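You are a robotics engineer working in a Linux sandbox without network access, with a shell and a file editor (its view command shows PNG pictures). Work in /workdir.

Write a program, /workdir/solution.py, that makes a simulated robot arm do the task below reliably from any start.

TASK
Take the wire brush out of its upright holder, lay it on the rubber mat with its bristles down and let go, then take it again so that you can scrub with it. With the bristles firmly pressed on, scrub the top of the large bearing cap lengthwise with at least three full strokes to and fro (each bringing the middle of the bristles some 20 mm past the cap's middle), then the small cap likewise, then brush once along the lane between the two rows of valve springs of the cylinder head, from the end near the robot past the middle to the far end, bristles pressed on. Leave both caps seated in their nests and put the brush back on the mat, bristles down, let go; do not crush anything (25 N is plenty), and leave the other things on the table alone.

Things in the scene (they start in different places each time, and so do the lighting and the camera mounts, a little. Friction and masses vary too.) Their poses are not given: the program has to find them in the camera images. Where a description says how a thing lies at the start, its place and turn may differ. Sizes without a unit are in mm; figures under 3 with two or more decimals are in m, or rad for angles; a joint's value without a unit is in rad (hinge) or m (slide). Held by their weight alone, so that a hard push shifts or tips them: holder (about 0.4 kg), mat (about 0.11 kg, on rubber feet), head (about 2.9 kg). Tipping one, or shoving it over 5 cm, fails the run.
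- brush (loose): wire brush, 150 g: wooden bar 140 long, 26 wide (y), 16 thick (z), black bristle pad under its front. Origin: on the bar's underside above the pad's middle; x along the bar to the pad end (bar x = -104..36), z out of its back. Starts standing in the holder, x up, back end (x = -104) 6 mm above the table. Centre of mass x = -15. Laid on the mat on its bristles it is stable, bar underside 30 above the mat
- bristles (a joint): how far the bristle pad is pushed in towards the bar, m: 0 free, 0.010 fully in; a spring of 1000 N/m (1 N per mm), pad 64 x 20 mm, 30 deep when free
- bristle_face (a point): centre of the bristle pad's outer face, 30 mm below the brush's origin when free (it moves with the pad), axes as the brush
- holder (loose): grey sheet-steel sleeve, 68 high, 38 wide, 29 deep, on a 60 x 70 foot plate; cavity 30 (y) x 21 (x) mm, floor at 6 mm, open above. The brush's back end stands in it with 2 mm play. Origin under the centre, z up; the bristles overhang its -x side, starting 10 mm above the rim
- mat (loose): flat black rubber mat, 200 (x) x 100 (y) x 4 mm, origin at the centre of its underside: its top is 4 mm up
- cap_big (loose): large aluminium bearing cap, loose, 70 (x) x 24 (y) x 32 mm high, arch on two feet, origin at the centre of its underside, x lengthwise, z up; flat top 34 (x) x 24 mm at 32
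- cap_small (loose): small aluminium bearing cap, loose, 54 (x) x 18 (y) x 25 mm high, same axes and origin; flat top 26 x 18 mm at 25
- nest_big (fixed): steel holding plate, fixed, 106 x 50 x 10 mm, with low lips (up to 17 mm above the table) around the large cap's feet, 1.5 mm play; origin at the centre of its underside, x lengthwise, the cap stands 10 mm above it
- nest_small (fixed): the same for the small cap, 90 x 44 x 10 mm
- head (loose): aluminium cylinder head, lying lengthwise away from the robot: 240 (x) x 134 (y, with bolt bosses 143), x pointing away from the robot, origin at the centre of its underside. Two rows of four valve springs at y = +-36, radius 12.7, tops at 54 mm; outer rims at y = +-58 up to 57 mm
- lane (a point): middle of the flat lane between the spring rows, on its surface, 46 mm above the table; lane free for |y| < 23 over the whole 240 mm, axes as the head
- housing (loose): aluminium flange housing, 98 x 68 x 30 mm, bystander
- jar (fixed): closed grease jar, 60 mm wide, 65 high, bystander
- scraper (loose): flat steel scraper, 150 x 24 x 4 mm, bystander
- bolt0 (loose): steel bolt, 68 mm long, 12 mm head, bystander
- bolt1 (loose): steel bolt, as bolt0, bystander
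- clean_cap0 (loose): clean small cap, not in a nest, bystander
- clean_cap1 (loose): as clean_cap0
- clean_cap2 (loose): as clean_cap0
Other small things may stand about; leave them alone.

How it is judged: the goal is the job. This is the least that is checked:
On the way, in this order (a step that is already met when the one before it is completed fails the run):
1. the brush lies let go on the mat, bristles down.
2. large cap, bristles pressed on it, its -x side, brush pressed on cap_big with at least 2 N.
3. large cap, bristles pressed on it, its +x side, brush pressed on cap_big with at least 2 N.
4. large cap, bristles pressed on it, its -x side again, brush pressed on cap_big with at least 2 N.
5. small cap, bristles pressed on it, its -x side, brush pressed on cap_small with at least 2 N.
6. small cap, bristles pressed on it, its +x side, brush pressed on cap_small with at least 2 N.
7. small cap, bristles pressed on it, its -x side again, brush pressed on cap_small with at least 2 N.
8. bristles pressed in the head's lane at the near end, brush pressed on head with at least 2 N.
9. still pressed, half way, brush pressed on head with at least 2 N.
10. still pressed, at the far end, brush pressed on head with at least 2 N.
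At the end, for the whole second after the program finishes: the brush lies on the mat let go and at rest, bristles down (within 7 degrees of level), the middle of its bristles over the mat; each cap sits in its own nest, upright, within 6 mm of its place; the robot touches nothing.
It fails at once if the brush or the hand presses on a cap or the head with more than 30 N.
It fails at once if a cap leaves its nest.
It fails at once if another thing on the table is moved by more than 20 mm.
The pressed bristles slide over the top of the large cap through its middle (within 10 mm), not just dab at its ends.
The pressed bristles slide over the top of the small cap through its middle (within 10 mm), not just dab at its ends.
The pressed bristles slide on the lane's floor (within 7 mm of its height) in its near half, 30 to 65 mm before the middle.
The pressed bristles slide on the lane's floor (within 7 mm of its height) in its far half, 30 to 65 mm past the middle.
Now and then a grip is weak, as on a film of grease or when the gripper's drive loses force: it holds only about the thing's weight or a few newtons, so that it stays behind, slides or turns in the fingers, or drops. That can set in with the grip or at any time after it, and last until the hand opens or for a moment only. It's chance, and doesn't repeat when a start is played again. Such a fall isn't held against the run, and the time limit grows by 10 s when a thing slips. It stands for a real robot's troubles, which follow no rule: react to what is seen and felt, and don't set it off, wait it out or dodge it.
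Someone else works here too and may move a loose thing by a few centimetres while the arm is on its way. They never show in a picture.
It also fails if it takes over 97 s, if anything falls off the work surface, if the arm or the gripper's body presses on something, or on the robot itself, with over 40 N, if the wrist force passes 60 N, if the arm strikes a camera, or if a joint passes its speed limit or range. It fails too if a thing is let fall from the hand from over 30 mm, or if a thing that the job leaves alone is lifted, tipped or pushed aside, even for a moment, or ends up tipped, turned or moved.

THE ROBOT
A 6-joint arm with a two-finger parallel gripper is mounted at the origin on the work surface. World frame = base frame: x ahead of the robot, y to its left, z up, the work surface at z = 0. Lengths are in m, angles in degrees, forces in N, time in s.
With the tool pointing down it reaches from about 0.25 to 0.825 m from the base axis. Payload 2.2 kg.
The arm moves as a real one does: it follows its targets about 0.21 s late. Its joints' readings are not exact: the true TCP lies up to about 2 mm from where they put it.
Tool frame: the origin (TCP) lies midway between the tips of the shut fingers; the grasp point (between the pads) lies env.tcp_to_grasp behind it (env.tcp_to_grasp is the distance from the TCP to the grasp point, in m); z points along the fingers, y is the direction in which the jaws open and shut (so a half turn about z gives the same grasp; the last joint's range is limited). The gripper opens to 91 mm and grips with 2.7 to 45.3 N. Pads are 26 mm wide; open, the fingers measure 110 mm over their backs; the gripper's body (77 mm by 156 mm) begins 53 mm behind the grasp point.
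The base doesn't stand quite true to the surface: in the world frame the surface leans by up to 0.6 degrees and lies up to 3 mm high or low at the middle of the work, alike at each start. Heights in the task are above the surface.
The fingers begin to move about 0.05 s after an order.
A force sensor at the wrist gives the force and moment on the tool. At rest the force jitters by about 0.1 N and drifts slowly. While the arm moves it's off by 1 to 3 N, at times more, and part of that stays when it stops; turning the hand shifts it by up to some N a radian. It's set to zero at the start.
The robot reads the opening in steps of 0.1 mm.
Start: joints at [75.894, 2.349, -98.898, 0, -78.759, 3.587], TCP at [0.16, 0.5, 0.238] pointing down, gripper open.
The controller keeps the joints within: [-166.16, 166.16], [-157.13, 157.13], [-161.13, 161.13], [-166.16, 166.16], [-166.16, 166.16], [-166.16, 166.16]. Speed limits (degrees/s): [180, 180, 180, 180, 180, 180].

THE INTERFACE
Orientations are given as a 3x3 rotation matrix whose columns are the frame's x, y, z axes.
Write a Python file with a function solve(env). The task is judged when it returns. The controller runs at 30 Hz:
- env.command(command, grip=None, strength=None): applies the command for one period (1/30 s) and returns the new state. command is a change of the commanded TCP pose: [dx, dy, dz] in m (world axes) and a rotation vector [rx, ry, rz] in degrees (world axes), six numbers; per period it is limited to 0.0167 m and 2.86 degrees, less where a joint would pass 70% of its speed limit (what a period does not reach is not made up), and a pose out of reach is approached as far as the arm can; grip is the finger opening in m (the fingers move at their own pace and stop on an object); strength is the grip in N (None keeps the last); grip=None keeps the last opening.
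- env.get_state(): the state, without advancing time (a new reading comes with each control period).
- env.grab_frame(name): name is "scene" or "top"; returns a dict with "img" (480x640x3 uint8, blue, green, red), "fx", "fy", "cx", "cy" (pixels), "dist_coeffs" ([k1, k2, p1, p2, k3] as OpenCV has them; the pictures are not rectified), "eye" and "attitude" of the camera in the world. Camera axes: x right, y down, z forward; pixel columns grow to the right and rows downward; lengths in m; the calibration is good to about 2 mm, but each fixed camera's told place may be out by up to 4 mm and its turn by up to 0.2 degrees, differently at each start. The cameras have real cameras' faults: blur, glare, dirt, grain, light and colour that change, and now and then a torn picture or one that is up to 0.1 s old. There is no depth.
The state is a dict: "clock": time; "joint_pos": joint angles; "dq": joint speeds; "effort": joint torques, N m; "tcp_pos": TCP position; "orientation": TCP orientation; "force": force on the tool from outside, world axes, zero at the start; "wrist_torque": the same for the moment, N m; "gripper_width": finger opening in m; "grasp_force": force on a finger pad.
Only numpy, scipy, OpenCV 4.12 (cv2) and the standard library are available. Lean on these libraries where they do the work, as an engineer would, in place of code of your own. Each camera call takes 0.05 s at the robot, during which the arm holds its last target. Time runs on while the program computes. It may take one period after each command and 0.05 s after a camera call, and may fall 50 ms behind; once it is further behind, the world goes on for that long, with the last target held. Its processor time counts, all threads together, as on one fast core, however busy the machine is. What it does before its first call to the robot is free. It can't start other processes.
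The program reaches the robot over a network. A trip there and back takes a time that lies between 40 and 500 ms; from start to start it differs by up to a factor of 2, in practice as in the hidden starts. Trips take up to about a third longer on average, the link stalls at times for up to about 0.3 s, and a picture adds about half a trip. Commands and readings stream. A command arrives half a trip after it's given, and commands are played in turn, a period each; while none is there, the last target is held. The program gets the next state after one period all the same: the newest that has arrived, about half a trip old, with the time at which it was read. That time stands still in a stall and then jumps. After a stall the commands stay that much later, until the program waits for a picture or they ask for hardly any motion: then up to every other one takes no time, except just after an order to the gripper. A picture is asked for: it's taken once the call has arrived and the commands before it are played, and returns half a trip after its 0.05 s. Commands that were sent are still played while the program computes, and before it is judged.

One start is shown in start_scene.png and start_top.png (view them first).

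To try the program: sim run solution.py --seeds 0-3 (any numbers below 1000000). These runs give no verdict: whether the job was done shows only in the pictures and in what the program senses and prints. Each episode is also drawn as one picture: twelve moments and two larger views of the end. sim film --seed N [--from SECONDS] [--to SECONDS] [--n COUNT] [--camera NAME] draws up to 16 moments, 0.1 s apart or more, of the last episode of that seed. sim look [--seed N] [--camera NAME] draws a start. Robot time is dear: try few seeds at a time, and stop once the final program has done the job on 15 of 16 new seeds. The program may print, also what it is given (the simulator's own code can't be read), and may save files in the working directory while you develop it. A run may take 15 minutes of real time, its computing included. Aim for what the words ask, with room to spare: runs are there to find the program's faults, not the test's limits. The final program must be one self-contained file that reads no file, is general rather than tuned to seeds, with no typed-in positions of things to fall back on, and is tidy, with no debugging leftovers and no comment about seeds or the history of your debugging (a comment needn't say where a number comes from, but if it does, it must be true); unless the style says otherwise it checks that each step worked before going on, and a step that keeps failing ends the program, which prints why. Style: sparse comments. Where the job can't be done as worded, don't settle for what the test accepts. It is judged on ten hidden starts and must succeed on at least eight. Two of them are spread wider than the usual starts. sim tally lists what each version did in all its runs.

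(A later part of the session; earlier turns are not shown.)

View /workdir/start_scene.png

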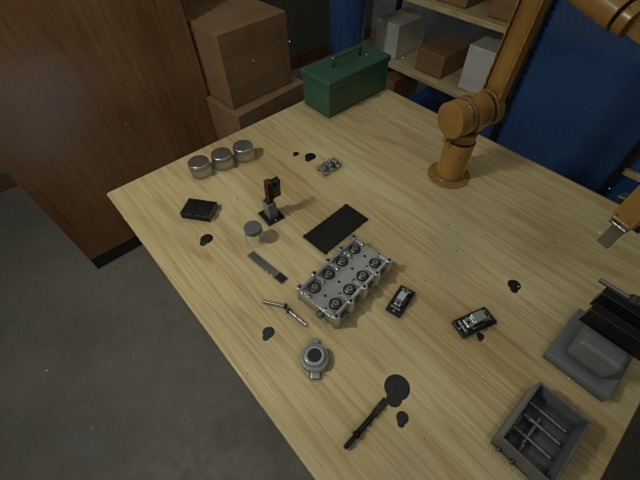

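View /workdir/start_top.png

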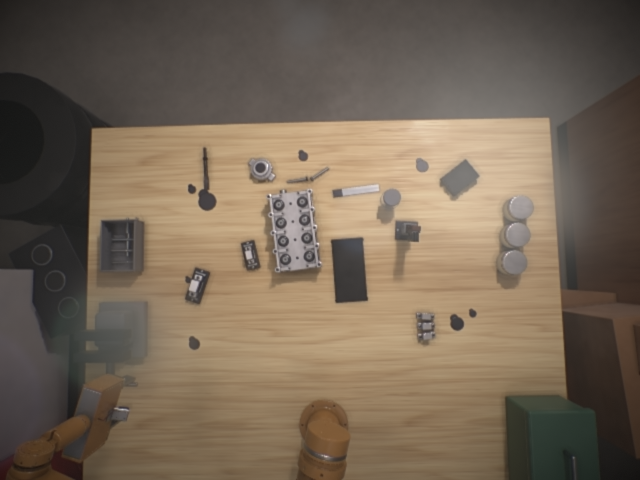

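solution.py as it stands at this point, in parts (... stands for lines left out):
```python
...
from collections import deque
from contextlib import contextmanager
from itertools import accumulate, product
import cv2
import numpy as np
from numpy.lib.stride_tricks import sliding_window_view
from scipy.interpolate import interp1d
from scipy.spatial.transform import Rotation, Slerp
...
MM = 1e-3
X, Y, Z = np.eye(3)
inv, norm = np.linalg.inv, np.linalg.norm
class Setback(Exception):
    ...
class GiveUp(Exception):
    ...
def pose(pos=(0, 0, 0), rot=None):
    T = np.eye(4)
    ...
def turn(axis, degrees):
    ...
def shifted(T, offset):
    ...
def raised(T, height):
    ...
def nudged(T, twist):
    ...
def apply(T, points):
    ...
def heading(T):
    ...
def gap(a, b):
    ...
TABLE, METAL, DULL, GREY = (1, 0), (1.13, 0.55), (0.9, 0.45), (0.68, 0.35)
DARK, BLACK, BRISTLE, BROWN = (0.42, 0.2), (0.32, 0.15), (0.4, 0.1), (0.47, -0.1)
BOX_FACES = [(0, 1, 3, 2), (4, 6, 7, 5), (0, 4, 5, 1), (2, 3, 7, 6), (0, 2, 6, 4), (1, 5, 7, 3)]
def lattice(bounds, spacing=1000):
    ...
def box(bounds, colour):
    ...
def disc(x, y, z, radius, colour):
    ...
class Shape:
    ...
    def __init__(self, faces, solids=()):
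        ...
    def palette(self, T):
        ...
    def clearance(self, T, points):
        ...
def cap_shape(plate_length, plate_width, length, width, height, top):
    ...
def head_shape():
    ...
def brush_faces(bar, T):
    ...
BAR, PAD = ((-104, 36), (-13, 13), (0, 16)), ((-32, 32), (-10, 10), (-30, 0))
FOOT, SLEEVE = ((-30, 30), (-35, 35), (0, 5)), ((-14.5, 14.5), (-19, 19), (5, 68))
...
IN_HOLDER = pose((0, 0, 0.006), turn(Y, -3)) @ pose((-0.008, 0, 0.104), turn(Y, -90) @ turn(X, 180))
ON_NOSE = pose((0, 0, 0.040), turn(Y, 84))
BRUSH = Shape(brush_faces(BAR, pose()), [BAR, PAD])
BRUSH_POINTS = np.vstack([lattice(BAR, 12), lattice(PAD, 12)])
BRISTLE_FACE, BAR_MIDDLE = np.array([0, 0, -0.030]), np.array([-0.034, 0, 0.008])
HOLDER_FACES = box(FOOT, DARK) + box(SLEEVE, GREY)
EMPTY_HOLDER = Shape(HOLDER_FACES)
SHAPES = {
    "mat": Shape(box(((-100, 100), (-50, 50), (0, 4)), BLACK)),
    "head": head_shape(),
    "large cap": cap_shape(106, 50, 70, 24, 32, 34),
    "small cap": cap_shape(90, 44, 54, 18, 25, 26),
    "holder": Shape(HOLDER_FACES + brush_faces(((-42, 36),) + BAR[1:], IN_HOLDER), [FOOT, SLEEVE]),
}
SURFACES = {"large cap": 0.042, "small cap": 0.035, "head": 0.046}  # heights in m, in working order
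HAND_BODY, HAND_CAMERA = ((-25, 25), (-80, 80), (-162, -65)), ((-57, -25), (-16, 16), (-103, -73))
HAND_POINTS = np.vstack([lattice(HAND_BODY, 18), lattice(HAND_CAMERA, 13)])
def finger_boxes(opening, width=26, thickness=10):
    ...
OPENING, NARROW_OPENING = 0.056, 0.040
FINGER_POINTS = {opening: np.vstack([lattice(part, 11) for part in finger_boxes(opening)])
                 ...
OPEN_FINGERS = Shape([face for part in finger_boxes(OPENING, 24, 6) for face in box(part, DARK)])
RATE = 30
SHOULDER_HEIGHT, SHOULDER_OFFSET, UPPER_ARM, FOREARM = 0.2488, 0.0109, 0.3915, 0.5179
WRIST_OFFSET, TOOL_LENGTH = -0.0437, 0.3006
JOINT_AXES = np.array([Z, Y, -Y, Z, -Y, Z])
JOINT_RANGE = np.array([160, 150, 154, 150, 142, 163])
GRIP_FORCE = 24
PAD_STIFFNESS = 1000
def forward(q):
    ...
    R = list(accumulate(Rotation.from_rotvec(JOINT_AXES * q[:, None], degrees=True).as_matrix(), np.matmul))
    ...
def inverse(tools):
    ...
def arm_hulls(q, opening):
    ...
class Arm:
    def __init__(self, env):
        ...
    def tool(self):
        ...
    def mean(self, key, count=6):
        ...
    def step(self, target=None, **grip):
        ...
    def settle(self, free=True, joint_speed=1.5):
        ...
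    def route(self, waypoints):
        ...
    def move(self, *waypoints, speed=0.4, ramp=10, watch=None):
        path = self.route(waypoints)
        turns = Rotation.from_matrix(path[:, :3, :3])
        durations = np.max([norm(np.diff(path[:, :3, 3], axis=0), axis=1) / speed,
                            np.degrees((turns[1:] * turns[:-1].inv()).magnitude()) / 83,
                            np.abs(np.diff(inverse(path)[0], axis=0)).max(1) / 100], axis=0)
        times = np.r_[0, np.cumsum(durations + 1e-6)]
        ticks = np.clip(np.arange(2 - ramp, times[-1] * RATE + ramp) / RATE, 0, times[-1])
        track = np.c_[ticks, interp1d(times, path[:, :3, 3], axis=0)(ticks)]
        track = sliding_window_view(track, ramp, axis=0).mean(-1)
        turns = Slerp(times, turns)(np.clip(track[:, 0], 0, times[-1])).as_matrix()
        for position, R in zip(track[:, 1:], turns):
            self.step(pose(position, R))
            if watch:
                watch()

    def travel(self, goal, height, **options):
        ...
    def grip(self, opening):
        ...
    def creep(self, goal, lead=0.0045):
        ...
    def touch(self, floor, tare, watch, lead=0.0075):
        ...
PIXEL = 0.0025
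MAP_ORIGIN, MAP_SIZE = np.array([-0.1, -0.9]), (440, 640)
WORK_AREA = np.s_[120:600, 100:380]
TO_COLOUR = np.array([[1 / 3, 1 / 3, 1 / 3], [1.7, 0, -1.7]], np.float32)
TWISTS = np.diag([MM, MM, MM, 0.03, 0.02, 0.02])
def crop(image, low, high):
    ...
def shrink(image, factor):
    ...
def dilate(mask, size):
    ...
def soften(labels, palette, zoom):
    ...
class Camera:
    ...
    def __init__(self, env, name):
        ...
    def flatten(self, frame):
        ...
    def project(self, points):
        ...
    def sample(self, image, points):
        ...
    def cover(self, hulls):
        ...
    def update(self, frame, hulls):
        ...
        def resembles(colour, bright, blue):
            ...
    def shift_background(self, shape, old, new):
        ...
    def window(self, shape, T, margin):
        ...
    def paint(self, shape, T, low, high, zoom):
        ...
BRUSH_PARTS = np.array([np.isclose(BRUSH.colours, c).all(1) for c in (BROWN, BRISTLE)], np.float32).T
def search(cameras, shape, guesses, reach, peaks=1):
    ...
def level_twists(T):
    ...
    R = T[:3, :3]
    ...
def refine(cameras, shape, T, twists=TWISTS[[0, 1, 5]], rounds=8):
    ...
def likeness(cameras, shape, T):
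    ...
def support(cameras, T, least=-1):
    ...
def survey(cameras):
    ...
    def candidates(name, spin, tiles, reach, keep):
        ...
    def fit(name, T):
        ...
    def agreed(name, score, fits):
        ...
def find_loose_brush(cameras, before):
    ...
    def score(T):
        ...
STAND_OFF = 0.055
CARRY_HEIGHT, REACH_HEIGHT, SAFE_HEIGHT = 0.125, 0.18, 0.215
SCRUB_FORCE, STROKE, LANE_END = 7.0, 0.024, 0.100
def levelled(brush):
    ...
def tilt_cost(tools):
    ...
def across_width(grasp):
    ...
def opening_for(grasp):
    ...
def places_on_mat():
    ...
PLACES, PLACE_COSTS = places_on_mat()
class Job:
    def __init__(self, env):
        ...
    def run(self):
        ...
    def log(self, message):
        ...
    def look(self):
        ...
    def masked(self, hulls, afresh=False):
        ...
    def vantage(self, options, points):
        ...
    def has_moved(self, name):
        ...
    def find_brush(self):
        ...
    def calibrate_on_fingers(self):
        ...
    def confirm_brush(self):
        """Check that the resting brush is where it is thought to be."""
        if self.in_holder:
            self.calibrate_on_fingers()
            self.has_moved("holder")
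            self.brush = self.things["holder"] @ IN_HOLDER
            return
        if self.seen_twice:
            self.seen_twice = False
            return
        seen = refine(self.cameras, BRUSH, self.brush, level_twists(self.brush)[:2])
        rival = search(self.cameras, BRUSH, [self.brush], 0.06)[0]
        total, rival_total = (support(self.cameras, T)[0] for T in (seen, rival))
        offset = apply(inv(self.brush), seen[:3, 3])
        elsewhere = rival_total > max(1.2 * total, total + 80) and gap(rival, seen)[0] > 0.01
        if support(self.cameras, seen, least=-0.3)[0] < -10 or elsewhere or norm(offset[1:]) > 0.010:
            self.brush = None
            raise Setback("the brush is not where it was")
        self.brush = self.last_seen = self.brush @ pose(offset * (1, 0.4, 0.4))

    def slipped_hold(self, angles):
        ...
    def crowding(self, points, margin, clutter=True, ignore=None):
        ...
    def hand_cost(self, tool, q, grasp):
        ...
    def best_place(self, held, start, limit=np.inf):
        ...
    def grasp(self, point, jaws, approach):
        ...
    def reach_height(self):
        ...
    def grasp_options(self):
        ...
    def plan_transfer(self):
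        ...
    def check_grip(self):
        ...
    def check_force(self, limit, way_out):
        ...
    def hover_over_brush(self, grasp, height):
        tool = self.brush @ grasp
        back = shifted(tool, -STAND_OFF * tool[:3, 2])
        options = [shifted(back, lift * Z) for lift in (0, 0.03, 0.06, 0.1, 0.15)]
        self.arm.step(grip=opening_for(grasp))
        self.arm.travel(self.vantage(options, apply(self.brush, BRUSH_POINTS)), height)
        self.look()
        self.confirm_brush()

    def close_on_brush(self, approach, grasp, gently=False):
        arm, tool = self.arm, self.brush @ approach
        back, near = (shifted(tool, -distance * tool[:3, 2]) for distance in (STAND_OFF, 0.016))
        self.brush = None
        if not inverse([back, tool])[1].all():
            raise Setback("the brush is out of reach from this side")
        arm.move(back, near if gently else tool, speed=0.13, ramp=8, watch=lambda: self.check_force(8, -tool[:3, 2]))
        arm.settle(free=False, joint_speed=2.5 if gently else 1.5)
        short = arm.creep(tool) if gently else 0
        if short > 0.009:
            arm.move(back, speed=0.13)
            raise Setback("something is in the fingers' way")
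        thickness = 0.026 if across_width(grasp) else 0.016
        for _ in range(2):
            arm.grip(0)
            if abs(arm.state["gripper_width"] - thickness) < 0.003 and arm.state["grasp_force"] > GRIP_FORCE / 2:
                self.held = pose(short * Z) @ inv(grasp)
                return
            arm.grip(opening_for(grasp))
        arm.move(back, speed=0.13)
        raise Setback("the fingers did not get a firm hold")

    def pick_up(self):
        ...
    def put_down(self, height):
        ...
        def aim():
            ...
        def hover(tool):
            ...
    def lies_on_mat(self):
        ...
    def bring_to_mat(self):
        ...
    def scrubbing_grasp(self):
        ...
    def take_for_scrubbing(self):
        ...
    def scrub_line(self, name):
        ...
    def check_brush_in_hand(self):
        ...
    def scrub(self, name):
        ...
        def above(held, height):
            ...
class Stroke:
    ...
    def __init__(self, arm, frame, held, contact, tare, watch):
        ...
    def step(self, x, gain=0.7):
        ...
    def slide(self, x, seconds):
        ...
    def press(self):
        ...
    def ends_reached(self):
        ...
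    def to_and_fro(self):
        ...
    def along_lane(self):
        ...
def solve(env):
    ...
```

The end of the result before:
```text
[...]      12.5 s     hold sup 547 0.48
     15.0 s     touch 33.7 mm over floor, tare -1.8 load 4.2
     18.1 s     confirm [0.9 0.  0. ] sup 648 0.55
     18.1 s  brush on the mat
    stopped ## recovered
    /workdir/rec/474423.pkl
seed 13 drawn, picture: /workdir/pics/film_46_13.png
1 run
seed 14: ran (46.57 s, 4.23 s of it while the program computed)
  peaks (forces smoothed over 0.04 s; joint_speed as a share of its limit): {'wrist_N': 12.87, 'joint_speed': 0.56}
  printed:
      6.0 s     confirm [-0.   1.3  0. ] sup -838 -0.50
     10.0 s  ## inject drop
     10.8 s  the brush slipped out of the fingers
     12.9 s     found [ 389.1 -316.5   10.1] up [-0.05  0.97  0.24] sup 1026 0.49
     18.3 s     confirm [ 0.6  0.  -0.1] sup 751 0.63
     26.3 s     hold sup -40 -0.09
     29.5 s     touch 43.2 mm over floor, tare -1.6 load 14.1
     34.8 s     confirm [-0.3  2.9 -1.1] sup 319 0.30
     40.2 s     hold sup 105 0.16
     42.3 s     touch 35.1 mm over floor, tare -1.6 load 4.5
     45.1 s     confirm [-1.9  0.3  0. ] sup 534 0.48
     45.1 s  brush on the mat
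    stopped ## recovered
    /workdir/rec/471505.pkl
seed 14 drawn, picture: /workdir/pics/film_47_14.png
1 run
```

```bash
cd /workdir; export OMP_NUM_THREADS=1 OPENBLAS_NUM_THREADS=1; python3 rv.py 472041:2,3,5,6,8,9,11,12 460679:1,2,3,5,7,8,10,11
```

View /workdir/t.png

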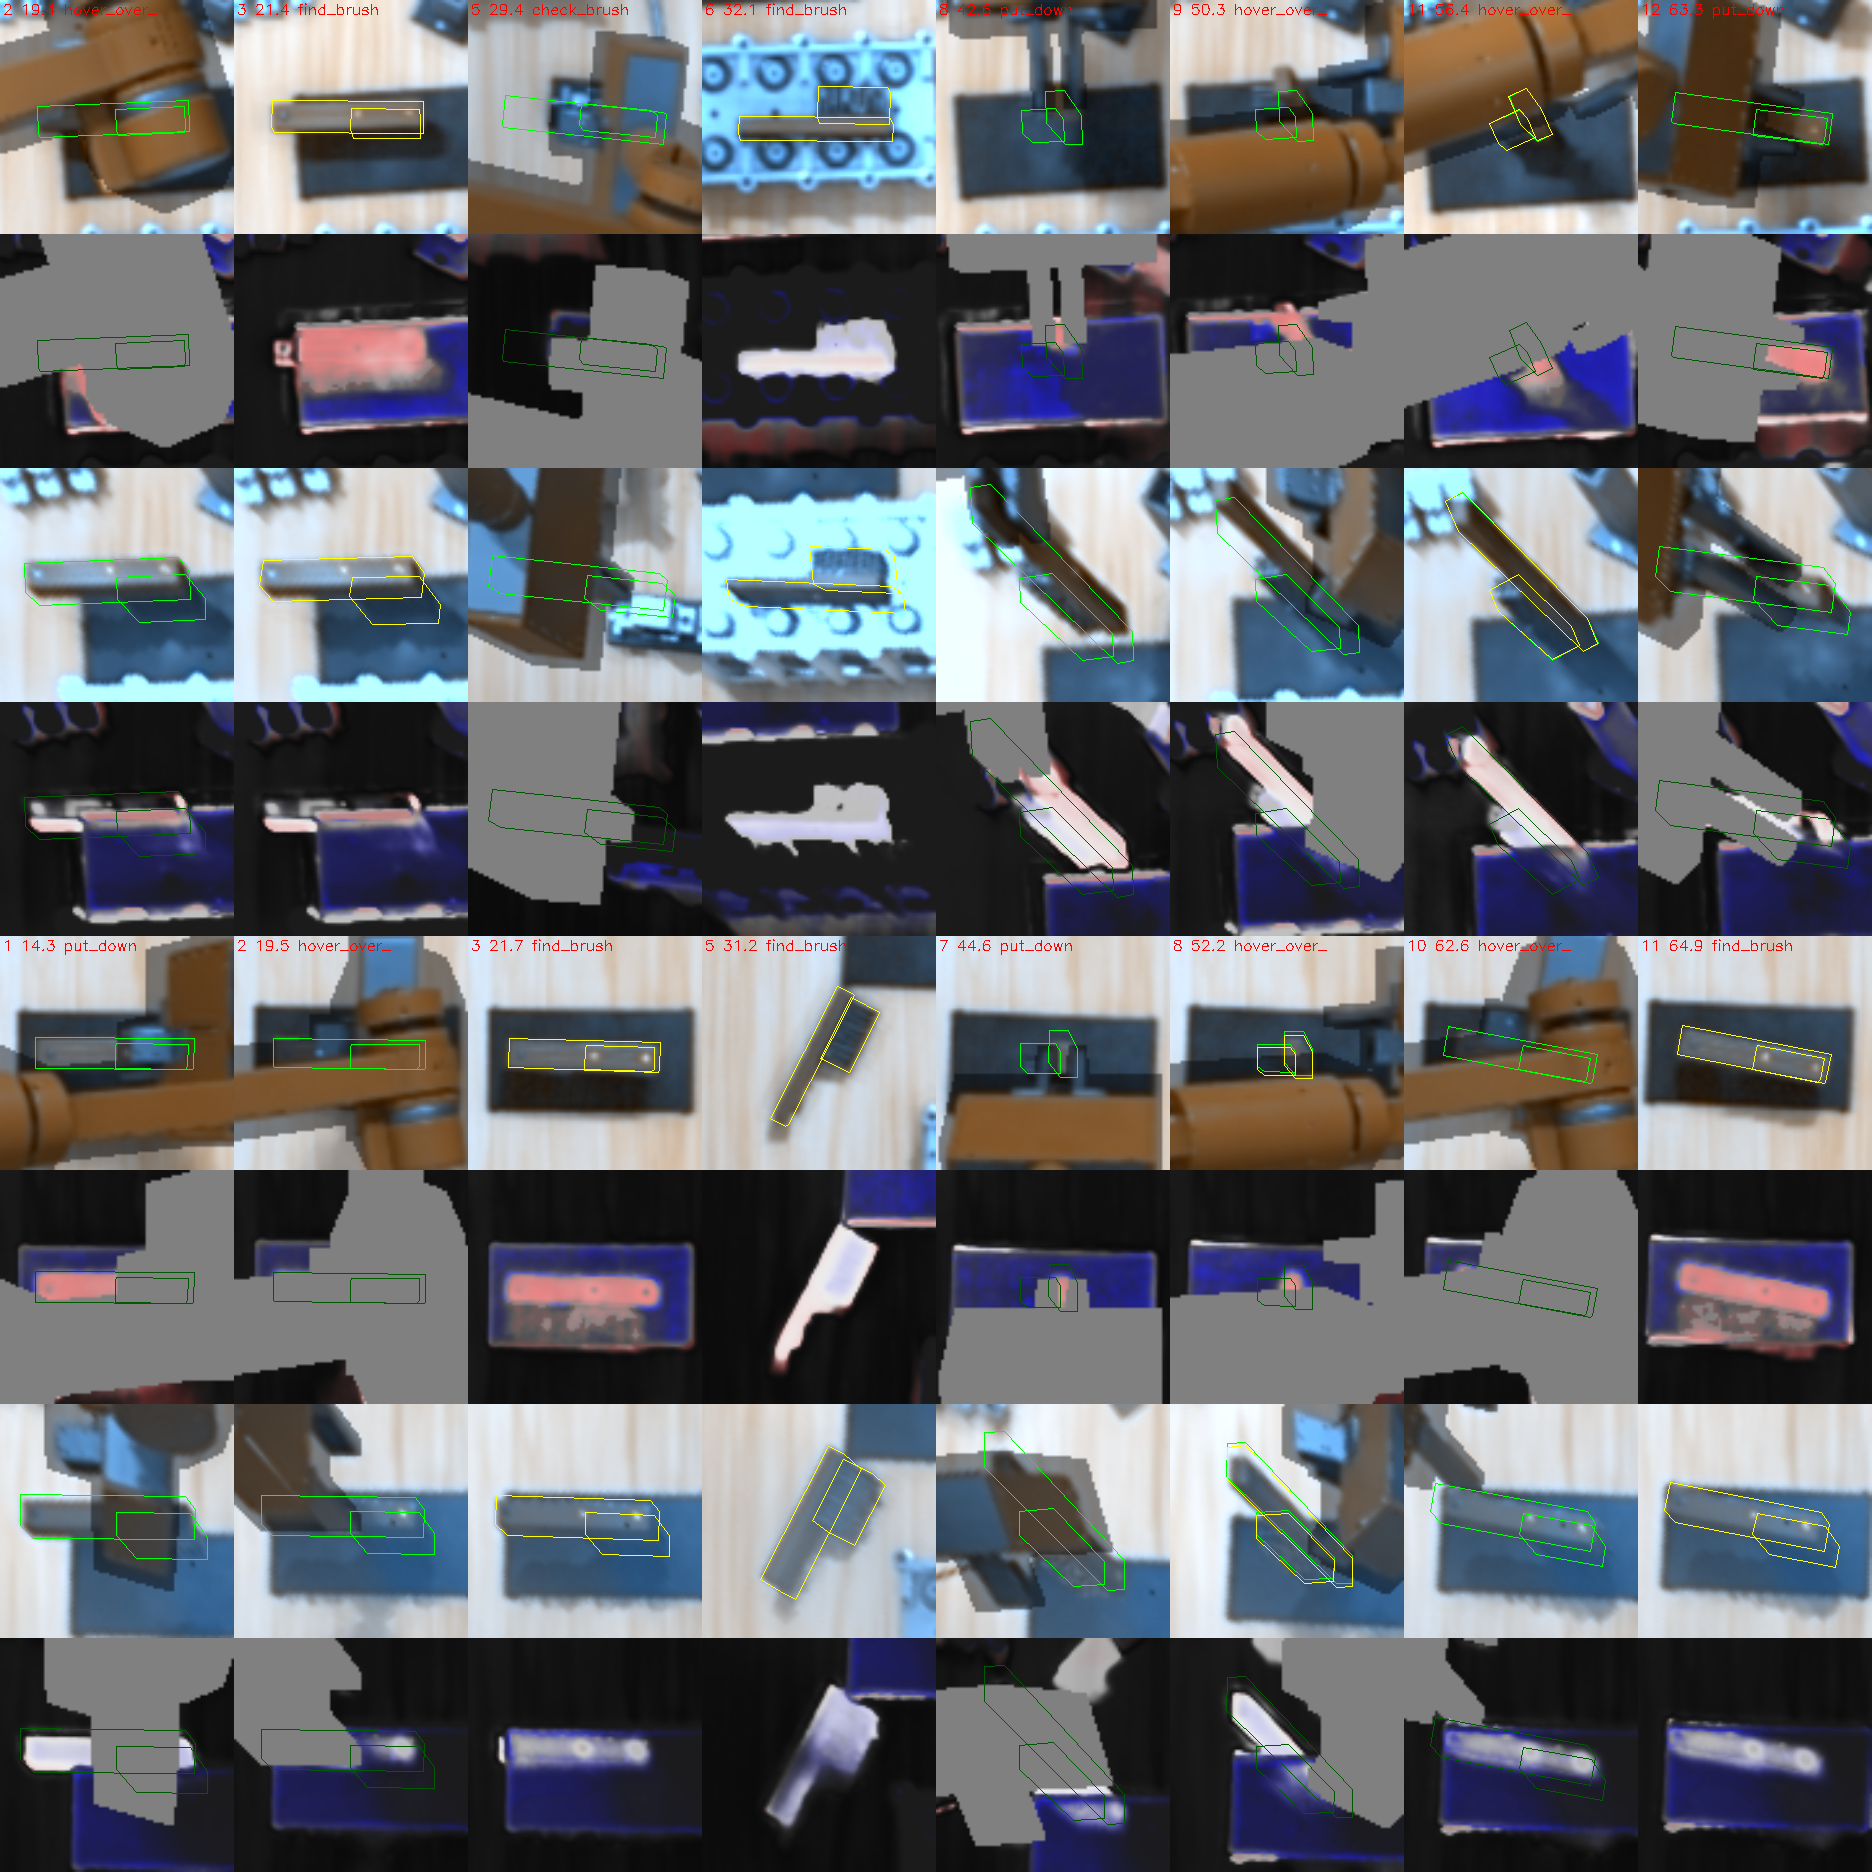

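```bash
cd /workdir; python3 - <<'E'
s=open('solution.py').read()
def rep(a,b,n=1):
    global s
    assert s.count(a)==n,(a,s.count(a)); s=s.replace(a,b)
rep('''        options = [shifted(back, lift * Z) for lift in (0, 0.03, 0.06, 0.1, 0.15)]
''','''        options = [shifted(back, lift * Z) for lift in (0, 0.04, 0.09, 0.15)]
        if not self.in_holder:
            options += [raised(shifted(back, offset), height) for offset in (-0.1 * Y, -0.14 * Y, 0.12 * Y)]
''')
rep('''        arm.move(back, near if gently else tool, speed=0.13, ramp=8, watch=lambda: self.check_force(8, -tool[:3, 2]))
''','''        arm.move(raised(back, arm.target[2, 3]), back, near if gently else tool, speed=(0.25, 0.18, 0.13), ramp=8,
                 watch=lambda: self.check_force(8, -tool[:3, 2]))
''')
rep("axis=1) / speed,","axis=1) / speeds,")
rep("        turns = Rotation.from_matrix(path[:, :3, :3])\n","        speeds = np.repeat(speed, (len(path) - 1) // np.size(speed))\n        turns = Rotation.from_matrix(path[:, :3, :3])\n")
rep("        if support(self.cameras, seen, least=-0.3)[0] < -10 or elsewhere","        absent = all(support([camera], seen, least=-0.3)[0] < 10 for camera in self.cameras)\n        if absent or elsewhere")
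open('solution.py','w').write(s)
E
sed -n '600,1200p' solution.py; awk 'length>120' solution.py
```

```text
    _, _, _, peak = cv2.minMaxLoc(bar[WORK_AREA])
    centre = np.r_[MAP_ORIGIN + np.add(peak, (WORK_AREA[1].start, WORK_AREA[0].start)) * PIXEL, 0]
    props = ((0, 0), (20, -20), (20, 20), (48, 0))
    rests = [[(turn(Y, pitch) @ turn(X, roll), height + lift) for lift, pitch in props]
             for roll, height in ((0, 40), (90, 15), (-90, 15), (180, 10))] + [[(ON_NOSE[:3, :3], 72)]]
    fits = []
    for rest in rests:
        guesses = [pose(centre + Z * height * MM, turn(Z, a) @ R) @ pose(-BAR_MIDDLE)
                   for (R, height), a in product(rest, range(0, 360, 15))]
        fits.append(refine(cameras, BRUSH, search(cameras, BRUSH, guesses, 0.09)[0], TWISTS, 4))
    best = max(fits, key=score)
    twins = [best @ pose(BAR_MIDDLE, turn(axis, 180)) @ pose(-BAR_MIDDLE) for axis in (X, Y, Z)]
    fits = [refine(cameras, BRUSH, T, TWISTS, 5) for T in sorted(fits + twins, key=score)[-3:]]
    slid = search(cameras, BRUSH, [before @ pose(rot=turn(before[2, :3], a)) for a in (0, -12, 12)], 0.08)[0]
    return max(fits + [refine(cameras, BRUSH, slid, level_twists(slid))], key=score)


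# ---------------------------------------------------------------- the job

STAND_OFF = 0.055
CARRY_HEIGHT, REACH_HEIGHT, SAFE_HEIGHT = 0.125, 0.18, 0.215
SCRUB_FORCE, STROKE, LANE_END = 7.0, 0.024, 0.100


def levelled(brush):
    return pose((*brush[:2, 3], 0.033), turn(Z, heading(brush)))


def tilt_cost(tools):
    return 50 * (1 - tools[..., 2, 2] ** 2) ** 2


def across_width(grasp):
    return abs(grasp[1, 1]) > 0.5


def opening_for(grasp):
    return OPENING if across_width(grasp) else NARROW_OPENING


def places_on_mat():
    """Poses to put the brush down in, and their costs.

    A fallen brush cannot be righted in one grasp: it is stood on its nose first, and before that turned if need be."""
    lying = [(pose((0, y, 0), turn(Z, a)) @ pose((x, 0, 0.034 + 0.0005 * pitch), turn(Y, -pitch)),
              0.5 * min(abs(a), 180 - abs(a)) + 4 * (x < 0) + 4 * (y != 0) + 5 * pitch)
             for a, x, y, pitch in product(range(-180, 180, 10), (0.025, -0.015), (0, -0.015, 0.015), (0, 9))]
    standing = [(pose((x, 0, 0), turn(Z, a)) @ ON_NOSE, 170 + 100 * abs(x) - 20 * np.cos(np.radians(a)))
                for a, x in product(range(-180, 180, 15), (0, -0.05, 0.05))]
    turned = [(pose((0, 0, z * MM), turn(Z, a) @ turn(X, roll)) @ pose(-BAR_MIDDLE), 380 + 0.2 * abs(a - 180))
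              for a, (roll, z) in product(range(140, 221, 20), ((90, 17), (-90, 17), (180, 12)))]
    return map(np.array, zip(*lying, *standing, *turned))


PLACES, PLACE_COSTS = places_on_mat()


class Job:
    def __init__(self, env):
        self.env = env
        self.arm = Arm(env)
        self.cameras = [Camera(env, "top"), Camera(env, "scene")]
        self.things = survey(self.cameras)
        self.brush = self.things["holder"] @ IN_HOLDER  # while it rests; None when it is lost
        self.last_seen = self.brush
        self.in_holder, self.seen_twice = True, False
        self.held = None  # the brush in the tool's frame, while it is gripped
        self.rise = {}  # for each surface brushed, how much higher than modelled it was felt
        self.unchecked = None  # a surface brushed since the brush was last seen in the hand

    def run(self):
        self.bring_to_mat()
        setbacks = 0
        while len(self.rise) < len(SURFACES):
            name = next(name for name in SURFACES if name not in self.rise)
            try:
                if self.held is None:
                    self.take_for_scrubbing()
                self.scrub(name)
                self.log(f"{name} brushed")
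            except Setback as why:
                self.log(f"{name}: {why}")
                setbacks += 1
                self.bring_to_mat()
                if setbacks == 4:
                    raise GiveUp(f"brushing the {name} keeps failing: {why}")
        self.bring_to_mat()
        for name in ("large cap", "small cap"):
            if likeness(self.cameras, SHAPES[name], self.things[name]) < 0.3:
                self.log(f"could not confirm that the {name} is seated")

    def log(self, message):
        print(f"{self.arm.state['clock']:5.1f} s  {message}")

    # Seeing

    def look(self):
        self.arm.settle(joint_speed=2.5)
        frames = [self.env.grab_frame(camera.name) for camera in self.cameras]
        for _ in range(3):
            self.arm.step()
        hulls = arm_hulls(self.arm.state["joint_pos"], self.arm.state["gripper_width"])
        for camera, frame in zip(self.cameras, frames):
            camera.update(frame, hulls)

    @contextmanager
    def masked(self, hulls, afresh=False):
        """Hide the hulls in the latest pictures, as well as the arm or (afresh) in its place."""
        saved = [camera.clear for camera in self.cameras]
        for camera in self.cameras:
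            camera.clear = (camera.clear | afresh) & ~camera.cover(hulls)
        yield
        for camera, clear in zip(self.cameras, saved):
            camera.clear = clear

    def vantage(self, options, points):
        """The reachable option from which the arm hides least of the points; earlier ones are preferred."""
        q, usable = inverse(options)
        scores = np.where(usable, -0.04 * np.arange(len(options)), -np.inf)
        for i in np.flatnonzero(usable):
            hulls = arm_hulls(q[i], OPENING)
            scores[i] += sum(np.sqrt(1 - c.sample(c.cover(hulls), points).mean()) for c in self.cameras)
        if not usable.any():
            raise Setback("no reachable pose to look from")
        return options[np.argmax(scores)]

    def has_moved(self, name):
        """Check a loose thing against the latest pictures, and follow it if it is somewhere else."""
        shape, old = SHAPES[name], self.things[name]
        guesses = [old @ pose(rot=turn(Z, a)) for a in range(-21, 22, 7)]
        with self.masked([] if self.held is None else [apply(self.arm.tool() @ self.held, BRUSH.points)]):
            options = [refine(self.cameras, shape, T, rounds=5)
                       for T in (old, search(self.cameras, shape, guesses, 0.07)[0])]
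            before, *after = [likeness(self.cameras, shape, T) for T in [old] + options]
        new = options[np.argmax(after)]
        distance, angle = gap(old, new)
        if max(after) < max(before + 0.06, 0.45) or (distance < 0.005 and angle < 6):
            return False
        self.log(f"the {name} has moved by {distance / MM:.0f} mm")
        self.things[name] = new
        for camera in self.cameras:
            camera.shift_background(shape, old, new)
        return True

    def find_brush(self):
        """Get the arm out of the way and search for the brush."""
        arm = self.arm
        arm.step(grip=OPENING)
        bearing = np.degrees(np.arctan2(self.last_seen[1, 3], self.last_seen[0, 3]))
        parks = [pose(rot=turn(Z, np.clip(bearing + a, -45, 45))) @ pose((0.3, 0, SAFE_HEIGHT), turn(X, 180))
                 for a in (0, -25, 25, -45, 45)]
        wrist_turn = np.clip(arm.state["joint_pos"][5], -150, 150)
        around = lattice(((-90, 90), (-90, 90), (0, 40)), 45) + self.last_seen[:3, 3] * (1, 1, 0)
        arm.travel(self.vantage([T @ pose(rot=turn(Z, wrist_turn)) for T in parks], around), SAFE_HEIGHT)
        self.look()
        self.has_moved("mat")
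        if self.in_holder:
            full, empty = (likeness(self.cameras, shape, self.things["holder"]) for shape in (SHAPES["holder"], EMPTY_HOLDER))
            self.in_holder = empty < max(full + 0.03, 0.5)
        if self.in_holder:
            self.has_moved("holder")
            self.brush = self.things["holder"] @ IN_HOLDER
            return
        brush = find_loose_brush(self.cameras, self.last_seen)
        if support(self.cameras, brush, least=0)[0] < 250:
            self.last_seen = pose(brush[:3, 3], self.last_seen[:3, :3])
            raise Setback("cannot see the brush")
        self.seen_twice = gap(brush, self.last_seen)[0] < 0.010
        self.brush = self.last_seen = brush

    def calibrate_on_fingers(self):
        """Remove the error the cameras share, across the jaws, by finding the open fingers in the pictures."""
        tool = self.arm.tool()
        hulls = arm_hulls(self.arm.state["joint_pos"], OPENING)
        with self.masked(hulls[2:], afresh=True):
            seen = max((shifted(tool, y * MM * tool[:3, 1]) for y in range(-9, 10)),
                       key=lambda T: likeness(self.cameras, OPEN_FINGERS, T))
            seen = refine(self.cameras, OPEN_FINGERS, seen, level_twists(tool)[:2])
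            trusted = likeness(self.cameras, OPEN_FINGERS, seen) > 0.35
        across = (seen - tool)[:3, 3] @ tool[:3, 1]
        if trusted and abs(across) < 0.010:
            error = 0.8 * across * tool[:3, 1] * (1, 1, 0)
            for camera in self.cameras:
                camera.errors = camera.errors + error[:2]
            self.things = {name: shifted(T, -error) for name, T in self.things.items()}

    def confirm_brush(self):
        """Check that the resting brush is where it is thought to be."""
        if self.in_holder:
            self.calibrate_on_fingers()
            self.has_moved("holder")
            self.brush = self.things["holder"] @ IN_HOLDER
            return
        if self.seen_twice:
            self.seen_twice = False
            return
        seen = refine(self.cameras, BRUSH, self.brush, level_twists(self.brush)[:2])
        rival = search(self.cameras, BRUSH, [self.brush], 0.06)[0]
        total, rival_total = (support(self.cameras, T)[0] for T in (seen, rival))
        offset = apply(inv(self.brush), seen[:3, 3])
        elsewhere = rival_total > max(1.2 * total, total + 80) and gap(rival, seen)[0] > 0.01
        absent = all(support([camera], seen, least=-0.3)[0] < 10 for camera in self.cameras)
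        if absent or elsewhere or norm(offset[1:]) > 0.010:
            self.brush = None
            raise Setback("the brush is not where it was")
        self.brush = self.last_seen = self.brush @ pose(offset * (1, 0.4, 0.4))

    def slipped_hold(self, angles):
        """The brush in the tool's frame, if it is clearly seen to have slid or turned between the pads."""
        tool, jaws = self.arm.tool(), -Z * self.env.tcp_to_grasp
        total, mean = support(self.cameras, refine(self.cameras, BRUSH, tool @ self.held, TWISTS[:3], 4))
        if mean > 0.3 and total > 400:
            return None
        options = [pose(jaws, self.held[:3, :3] @ turn(Y, a)) @ pose((-x, 0, -0.007))
                   for a, x in product(angles, np.arange(-0.072, 0.041, 0.012))]
        best = max((tool @ held for held in options), key=lambda T: support(self.cameras, T)[0])
        best = refine(self.cameras, BRUSH, best, TWISTS[[0, 2, 4]], 6)
        gripped = abs(apply(inv(best) @ tool, jaws)[2] - 0.008) < 0.018
        distance, angle = gap(best, tool @ self.held)
        clear = support(self.cameras, best)[0] > max(1.3 * total, total + 120, 220)
        return inv(tool) @ best if gripped and clear and (distance > 0.014 or angle > 10) else None

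    # Planning

    def crowding(self, points, margin, clutter=True, ignore=None):
        """A cost for having the points near known things, or where the first pictures showed anything else."""
        cost = 0
        for name in set(self.things) - {"mat", ignore}:
            cost += 300 * max(1 - SHAPES[name].clearance(self.things[name], points) / margin, 0) ** 2
        low = points[points[:, 2] < 0.072]
        if clutter and len(low):
            cost += 10 * min(np.sum(np.all([c.sample(c.cluttered, low) for c in self.cameras], axis=0)), 4)
        return cost

    def hand_cost(self, tool, q, grasp):
        body = np.vstack([apply(tool, HAND_POINTS), arm_hulls(q, OPENING)[5]])
        fingers = apply(tool, FINGER_POINTS[opening_for(grasp)])
        folded = 2 * max(abs(q[2]) - 140, 0)
        return self.crowding(body, 0.014) + self.crowding(fingers, 0.004) + 1000 * (body[:, 2].min() < 0.015) + folded

    def best_place(self, held, start, limit=np.inf):
        """The cheapest place on the mat for the brush as it is held, as (cost, brush pose)."""
        places = self.things["mat"] @ PLACES
        tools = places @ inv(held)
        q, usable = inverse(tools)
        above = tools.copy()
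        above[:, 2, 3] = SAFE_HEIGHT
        lowest = (tools[:, 2, :3] @ HAND_POINTS.T).min(1) + tools[:, 2, 3]
        usable &= inverse(above)[1] & (tools[:, 2, 3] - TOOL_LENGTH * tools[:, 2, 2] > 0.14) & (lowest > 0.018)
        costs = PLACE_COSTS + tilt_cost(tools) + 8 * (places[:, 0, 0] < 0) + 0.04 * np.abs(q - start).max(1)
        best = (np.inf, None)
        for i in sorted(np.flatnonzero(usable), key=costs.__getitem__):
            if costs[i] < min(best[0], limit):
                cost = costs[i] + self.hand_cost(tools[i], q[i], inv(held))
                cost += self.crowding(apply(places[i], BRUSH_POINTS), 0.015)
                best = min(best, (cost, places[i]), key=lambda item: item[0])
        return best

    def grasp(self, point, jaws, approach):
        """The tool's pose in the brush's frame."""
        return pose(point + approach * self.env.tcp_to_grasp, np.c_[np.cross(jaws, approach), jaws, approach])

    def reach_height(self):
        return REACH_HEIGHT if self.in_holder else SAFE_HEIGHT

    def grasp_options(self):
        """Ways to take the resting brush, as (cost, tool pose, tool in the brush's frame once the fingers are shut)."""
        brush = self.brush
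        ground = max(apply(brush, BRUSH_POINTS)[:, 2].min(), 0.003)
        holds = [(-0.012, 0.006, Y)]
        if self.in_holder:
            skews = [0, -6, 6]  # the sleeve's play lets the pads turn the brush a little
        else:
            holds += [(-0.06, 0.008, Y), (-0.057, 0.008, Z), (-0.08, 0.008, Z)]
            roll = (np.degrees(np.arctan2(brush[2, 1], brush[2, 2])) + 45) % 90 - 45
            skews = [0, -roll] if abs(roll) > 6 and abs(brush[2, 0]) < 0.8 else [0]
        for (x, z, axis), skew in product(holds, skews):
            squared = brush @ pose(BAR_MIDDLE, turn(X, skew)) @ pose(-BAR_MIDDLE)
            if abs(squared[2, :3] @ axis) > 0.6:
                continue
            for angle, side in product(range(0, 360, 6), (1, -1)):
                grasp = self.grasp(np.array([x, 0, z]), side * axis, turn(axis, angle) @ X)
                tool = squared @ grasp
                if tool[2, 2] > -0.45:
                    continue
                fingers = apply(tool, FINGER_POINTS[opening_for(grasp)])
                lift = max(ground + 0.003 - fingers[:, 2].min(), 0)
                while not self.in_holder and lift < 0.014 and self.crowding(fingers + lift * Z, 0.004, clutter=False):
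                    lift += 0.002
                tool = shifted(tool, lift * Z)
                cost = tilt_cost(tool) + 3 * min(abs(skew), 6) + 600 * abs(x - holds[0][0]) + 2000 * lift
                yield cost, tool, inv(squared) @ tool

    def plan_transfer(self):
        """A grasp from which the resting brush can be put down on the mat: before and after the fingers shut."""
        best = (900, None, None)
        for cost, tool, grasp in sorted(self.grasp_options(), key=lambda item: item[0]):
            if cost > best[0]:
                break
            back = shifted(tool, -STAND_OFF * tool[:3, 2])
            q, usable = inverse([tool, back, raised(back, self.reach_height()), shifted(tool, 0.12 * Z)])
            if usable.all() and BRUSH.clearance(inv(grasp), HAND_POINTS) > 0.006:
                cost += self.hand_cost(tool, q[0], grasp) + 0.03 * np.abs(q[0] - self.arm.state["joint_pos"]).max()
                cost += self.best_place(inv(grasp), q[0], best[0] - cost)[0]
                best = min(best, (cost, inv(self.brush) @ tool, grasp), key=lambda item: item[0])
        if best[1] is None:
            self.brush = None
            raise Setback("no safe way to take the brush as it lies")
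        return best[1:]

    # Handling

    def check_grip(self):
        if self.arm.state["gripper_width"] < 0.010:
            self.held, self.last_seen = None, self.arm.tool() @ self.held
            raise Setback("the brush slipped out of the fingers")
        self.check_force(20, Z)

    def check_force(self, limit, way_out):
        if norm(self.arm.mean("force", 3)) > limit:
            self.arm.move(shifted(self.arm.tool(), 0.02 * way_out), ramp=2)
            self.arm.settle()
            raise Setback("bumped into something")

    def hover_over_brush(self, grasp, height):
        tool = self.brush @ grasp
        back = shifted(tool, -STAND_OFF * tool[:3, 2])
        options = [shifted(back, lift * Z) for lift in (0, 0.04, 0.09, 0.15)]
        if not self.in_holder:
            options += [raised(shifted(back, offset), height) for offset in (-0.1 * Y, -0.14 * Y, 0.12 * Y)]
        self.arm.step(grip=opening_for(grasp))
        self.arm.travel(self.vantage(options, apply(self.brush, BRUSH_POINTS)), height)
        self.look()
        self.confirm_brush()

    def close_on_brush(self, approach, grasp, gently=False):
        arm, tool = self.arm, self.brush @ approach
        back, near = (shifted(tool, -distance * tool[:3, 2]) for distance in (STAND_OFF, 0.016))
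        self.brush = None
        if not inverse([back, tool])[1].all():
            raise Setback("the brush is out of reach from this side")
        arm.move(raised(back, arm.target[2, 3]), back, near if gently else tool, speed=(0.25, 0.18, 0.13), ramp=8,
                 watch=lambda: self.check_force(8, -tool[:3, 2]))
        arm.settle(free=False, joint_speed=2.5 if gently else 1.5)
        short = arm.creep(tool) if gently else 0
        if short > 0.009:
            arm.move(back, speed=0.13)
            raise Setback("something is in the fingers' way")
        thickness = 0.026 if across_width(grasp) else 0.016
        for _ in range(2):
            arm.grip(0)
            if abs(arm.state["gripper_width"] - thickness) < 0.003 and arm.state["grasp_force"] > GRIP_FORCE / 2:
                self.held = pose(short * Z) @ inv(grasp)
                return
            arm.grip(opening_for(grasp))
        arm.move(back, speed=0.13)
        raise Setback("the fingers did not get a firm hold")

    def pick_up(self):
        approach, grasp = self.plan_transfer()
        self.hover_over_brush(approach, self.reach_height())
        self.close_on_brush(approach, grasp, gently=not self.in_holder and self.brush[2, 0] > -0.9)
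        self.arm.move(shifted(self.arm.target, Z * (0.12 if self.in_holder else 0.04)), speed=0.14,
                      watch=self.check_grip)

    def put_down(self, height):
        """Set the held brush on the mat, on its bristles if the grasp allows, and let go."""
        arm = self.arm

        def aim():
            place = self.best_place(self.held, inverse(arm.target)[0][0])[1]
            if place is not None:
                return place @ inv(self.held)
            # Held too askew to be set down squarely: lower it as it hangs.
            tool = pose(self.things["mat"][:3, 3], arm.target[:3, :3])
            return shifted(tool, Z * (0.004 - apply(tool @ self.held, BRUSH.points)[:, 2].min()))

        def hover(tool):
            lowest = min(apply(tool @ held, BRUSH.points)[:, 2].min() for held in holds)
            return shifted(tool, Z * (0.055 - lowest))

        holds = [self.held]
        arm.travel(hover(aim()), height, watch=self.check_grip)
        for _ in range(2):
            self.look()
            self.check_grip()
            self.in_holder = False
            self.has_moved("mat")
            seen = self.slipped_hold(range(-120, 121, 15))
            if seen is None:
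                break
            self.log("the brush has shifted in the fingers")
            self.held = seen
            holds.append(seen)
            arm.travel(hover(aim()), 0.17, watch=self.check_grip)
        tool = aim()
        if gap(hover(tool), arm.target)[0] > 0.002 or gap(tool, arm.target)[1] > 0.5:
            height = 0.17 if gap(tool, arm.target)[1] > 25 else arm.target[2, 3]
            arm.travel(hover(tool), height, speed=0.2, ramp=6, watch=self.check_grip)
        on_bristles = (tool @ self.held)[2, 2] > 0.9
        tare, speed = arm.mean("force", 3)[2], 0.07 if len(holds) == 1 else 0.03
        while arm.target[2, 3] > tool[2, 3] + 0.012 and arm.mean("force", 3)[2] < tare + 4:
            arm.step(shifted(arm.target, -Z * speed / RATE))
        arm.touch(tool[2, 3] - 0.03, tare, self.check_grip, lead=0.007 if on_bristles else 0.004)
        brush = arm.tool() @ self.held
        arm.grip(arm.state["gripper_width"] + 0.022)
        self.held, self.last_seen = None, brush
        arm.move(shifted(arm.target, -0.05 * arm.target[:3, 2]), speed=0.2, ramp=6)
        if np.abs(brush[2, :3]).max() > 0.9:
            self.brush = self.last_seen = levelled(brush) if on_bristles else brush

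    def lies_on_mat(self):
        if self.brush is None or self.brush[2, 2] < 0.94:
            return False
        x, y, z = apply(inv(self.things["mat"]) @ self.brush, BRISTLE_FACE)
        return abs(x) < 0.075 and abs(y) < 0.035 and z < 0.018

    def bring_to_mat(self):
        """From wherever the brush is, end with it seen lying on the mat and the open hand above it."""
        height = CARRY_HEIGHT if "head" in self.rise else SAFE_HEIGHT
        self.unchecked, setbacks = None, 0
        for _ in range(8):
            try:
                if self.held is None and self.brush is None:
                    self.find_brush()
                if self.held is None and not self.lies_on_mat():
                    self.pick_up()
                    height = SAFE_HEIGHT
                if self.held is not None:
                    self.put_down(height)
                if self.lies_on_mat():
                    self.brush = levelled(self.brush)
                    self.hover_over_brush(self.scrubbing_grasp(), 0.11)
                    self.log("brush on the mat")
                    return
            except Setback as why:
                self.log(why)
                setbacks += 1
                if setbacks == 5:
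                    raise GiveUp(f"laying the brush on the mat keeps failing: {why}")
        raise GiveUp("the brush will not stay on its bristles")

    def scrubbing_grasp(self):
        """From above, close to the centre of mass."""
        grasps = [self.grasp(np.array([-0.011, 0, 0.007]), side * Y, -Z) for side in (-1, 1)]
        q, usable = inverse([self.brush @ grasp for grasp in grasps])
        return grasps[np.argmin(np.abs(q[:, 5]) + 360 * ~usable)]

    def take_for_scrubbing(self):
        grasp = self.scrubbing_grasp()
        self.close_on_brush(grasp, grasp)
        self.arm.move(shifted(self.arm.target, 0.025 * Z), speed=0.1, ramp=6, watch=self.check_grip)

    # Scrubbing

    def scrub_line(self, name):
        """The frame to scrub in, on the surface with x away from the robot, and the brush's turn in it."""
        frame = self.things[name] @ pose(Z * SURFACES[name])
        if frame[:2, 0] @ frame[:2, 3] < 0:
            frame = frame @ pose(rot=turn(Z, 180))
        extent = LANE_END if name == "head" else STROKE
        options = []
        for reverse, skew in product((0, 180), (0, -8, 8, -16, 16)):
            R = turn(Z, reverse + skew)
            ends = [frame @ pose((x, 0, 0.022), R) for x in (-extent, extent)]
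            q, usable = inverse([T @ inv(self.held) for T in ends])
            if usable.all():
                bar = np.vstack([apply(T, lattice(BAR, 8)) for T in ends])
                cost = self.crowding(bar, 0.012, clutter=False, ignore=name) + 4 * abs(skew)
                options.append((cost + 0.1 * abs(q[0, 5] - self.arm.state["joint_pos"][5]), R))
        if not options:
            raise GiveUp(f"the {name} is out of reach")
        return frame, min(options, key=lambda item: item[0])[1]

    def check_brush_in_hand(self):
        """Look at the held brush; return how it appears in the tool's frame, camera errors included."""
        self.look()
        self.check_grip()
        unchecked, self.unchecked = self.unchecked, None
        if self.slipped_hold([0]) is not None:
            self.rise.pop(unchecked, None)
            raise Setback("the brush has shifted in the fingers")
        tool = self.arm.tool()
        seen = refine(self.cameras, BRUSH, tool @ self.held, TWISTS[:2], 5)
        plausible = support(self.cameras, seen)[1] > 0.1 and gap(seen, tool @ self.held)[0] < 0.010
        return inv(tool) @ seen if plausible else self.held

    def scrub(self, name):
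        arm = self.arm
        start = -LANE_END if name == "head" else 0

        def above(held, height):
            return frame @ pose((start, 0, height) - BRISTLE_FACE, R) @ inv(held)

        frame, R = self.scrub_line(name)
        arm.travel(above(self.held, 0.025), CARRY_HEIGHT, watch=self.check_grip)
        held = self.check_brush_in_hand()
        tare = arm.mean("force", 3)[2]
        if name == "head" and self.has_moved(name):
            frame, R = self.scrub_line(name)
        expected = list(self.rise.values())[-1] if self.rise else 0.003
        arm.travel(above(held, expected + 0.008), above(held, 0.025)[2, 3], speed=0.1, ramp=6, watch=self.check_grip)
        level = above(held, expected)[2, 3]
        try:
            contact = arm.touch(level - 0.012, tare, self.check_grip)
            if contact > level + 0.009:
                raise Setback("the brush hangs too low in the fingers")
            stroke = Stroke(arm, frame, held, contact, tare, self.check_grip)
            stroke.press()
            if name == "head":
                stroke.along_lane()
            else:
                stroke.to_and_fro()
        finally:
            arm.move(shifted(arm.target, 0.025 * Z), speed=0.14, ramp=5)
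        if name == "head":
            self.check_brush_in_hand()
            if self.has_moved(name):
                raise Setback("it moved under the brush")
        self.rise[name] = contact - above(held, 0)[2, 3]
        self.unchecked = None if name == "head" else name


class Stroke:
    """Moves the touching brush along a frame's x axis, holding the force and the line by feedback."""

    def __init__(self, arm, frame, held, contact, tare, watch):
        self.arm, self.frame, self.contact, self.tare, self.watch = arm, frame, contact, tare, watch
        self.face = arm.target[:3, :3] @ apply(held, BRISTLE_FACE)
        self.command = apply(inv(frame), arm.target[:3, 3] + self.face)
        self.track = []  # measured position along the line, and load
        self.surface = deque(maxlen=12)

    def step(self, x, gain=0.7):
        arm = self.arm
        load = arm.mean("force", 4)[2] - self.tare
        position = apply(inv(self.frame), arm.state["tcp_pos"] + self.face)
        self.command[0] = x
        self.command[1] = np.clip(self.command[1] - position[1] / RATE, -0.007, 0.007)
        self.command[2] -= gain * np.clip(SCRUB_FORCE - load, -12, 5) / PAD_STIFFNESS / RATE
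        arm.step(pose(apply(self.frame, self.command) - self.face, arm.target[:3, :3]))
        self.track.append((position[0], load))
        self.surface.append(arm.mean("tcp_pos", 4)[2] + load / PAD_STIFFNESS)
        self.watch()
        if np.mean(self.surface) < self.contact - 0.0055:
            raise Setback("the brush gives way in the fingers")

    def slide(self, x, seconds):
        start, count = self.command[0], round(seconds * RATE)
        for k in range(1, count + 1):
            self.step(start + (x - start) * (1 - np.cos(np.pi * k / count)) / 2)

    def press(self):
        missing = SCRUB_FORCE - (self.arm.mean("force", 4)[2] - self.tare)
        for _ in range(6):
            self.command[2] -= missing / PAD_STIFFNESS / 6
            self.step(self.command[0], gain=0)
        for _ in range(4 * RATE):
            self.step(self.command[0])
            if self.track[-1][1] > 0.7 * SCRUB_FORCE:
                return
        raise Setback("the bristles do not press on")

    def ends_reached(self):
        """How many times running the pressed bristles have gone 20 mm past the middle, on alternate sides."""
        count = side = 0
        for x, load in self.track:
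            if load < 2:
                count = side = 0
            elif abs(x) > 0.020 and np.sign(x) != side:
                count, side = count + 1, np.sign(x)
        return count

    def to_and_fro(self):
        reach = STROKE + 0.004
        for n in range(16):
            self.slide(reach if n % 2 else -reach, 0.7 if n else 0.45)
            for _ in range(RATE // 2 if self.ends_reached() >= 6 else 0):
                self.step(self.command[0])
                if self.ends_reached() >= 7 and abs(self.track[-1][0] - self.command[0]) < 0.007:
                    return
            if n >= 2:
                swing = np.ptp([x for x, _ in self.track[-50:]]) / 2
                reach = np.clip(reach + 0.5 * (STROKE - swing), STROKE, STROKE + 0.009)
        raise Setback("the strokes were not made with the bristles pressed on")

    def along_lane(self):
        self.track.clear()
        self.slide(LANE_END, 2.8)
        for _ in range(RATE):
            if self.track[-1][0] > LANE_END - 0.006:
                break
            self.step(LANE_END)
        x, load = np.transpose(self.track)
        if x.max() < LANE_END - 0.012 or load.min() < 2:
            raise Setback("the stroke was not made with the bristles pressed on")


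def solve(env):
    try:
        Job(env).run()
            full, empty = (likeness(self.cameras, shape, self.things["holder"]) for shape in (SHAPES["holder"], EMPTY_HOLDER))
```

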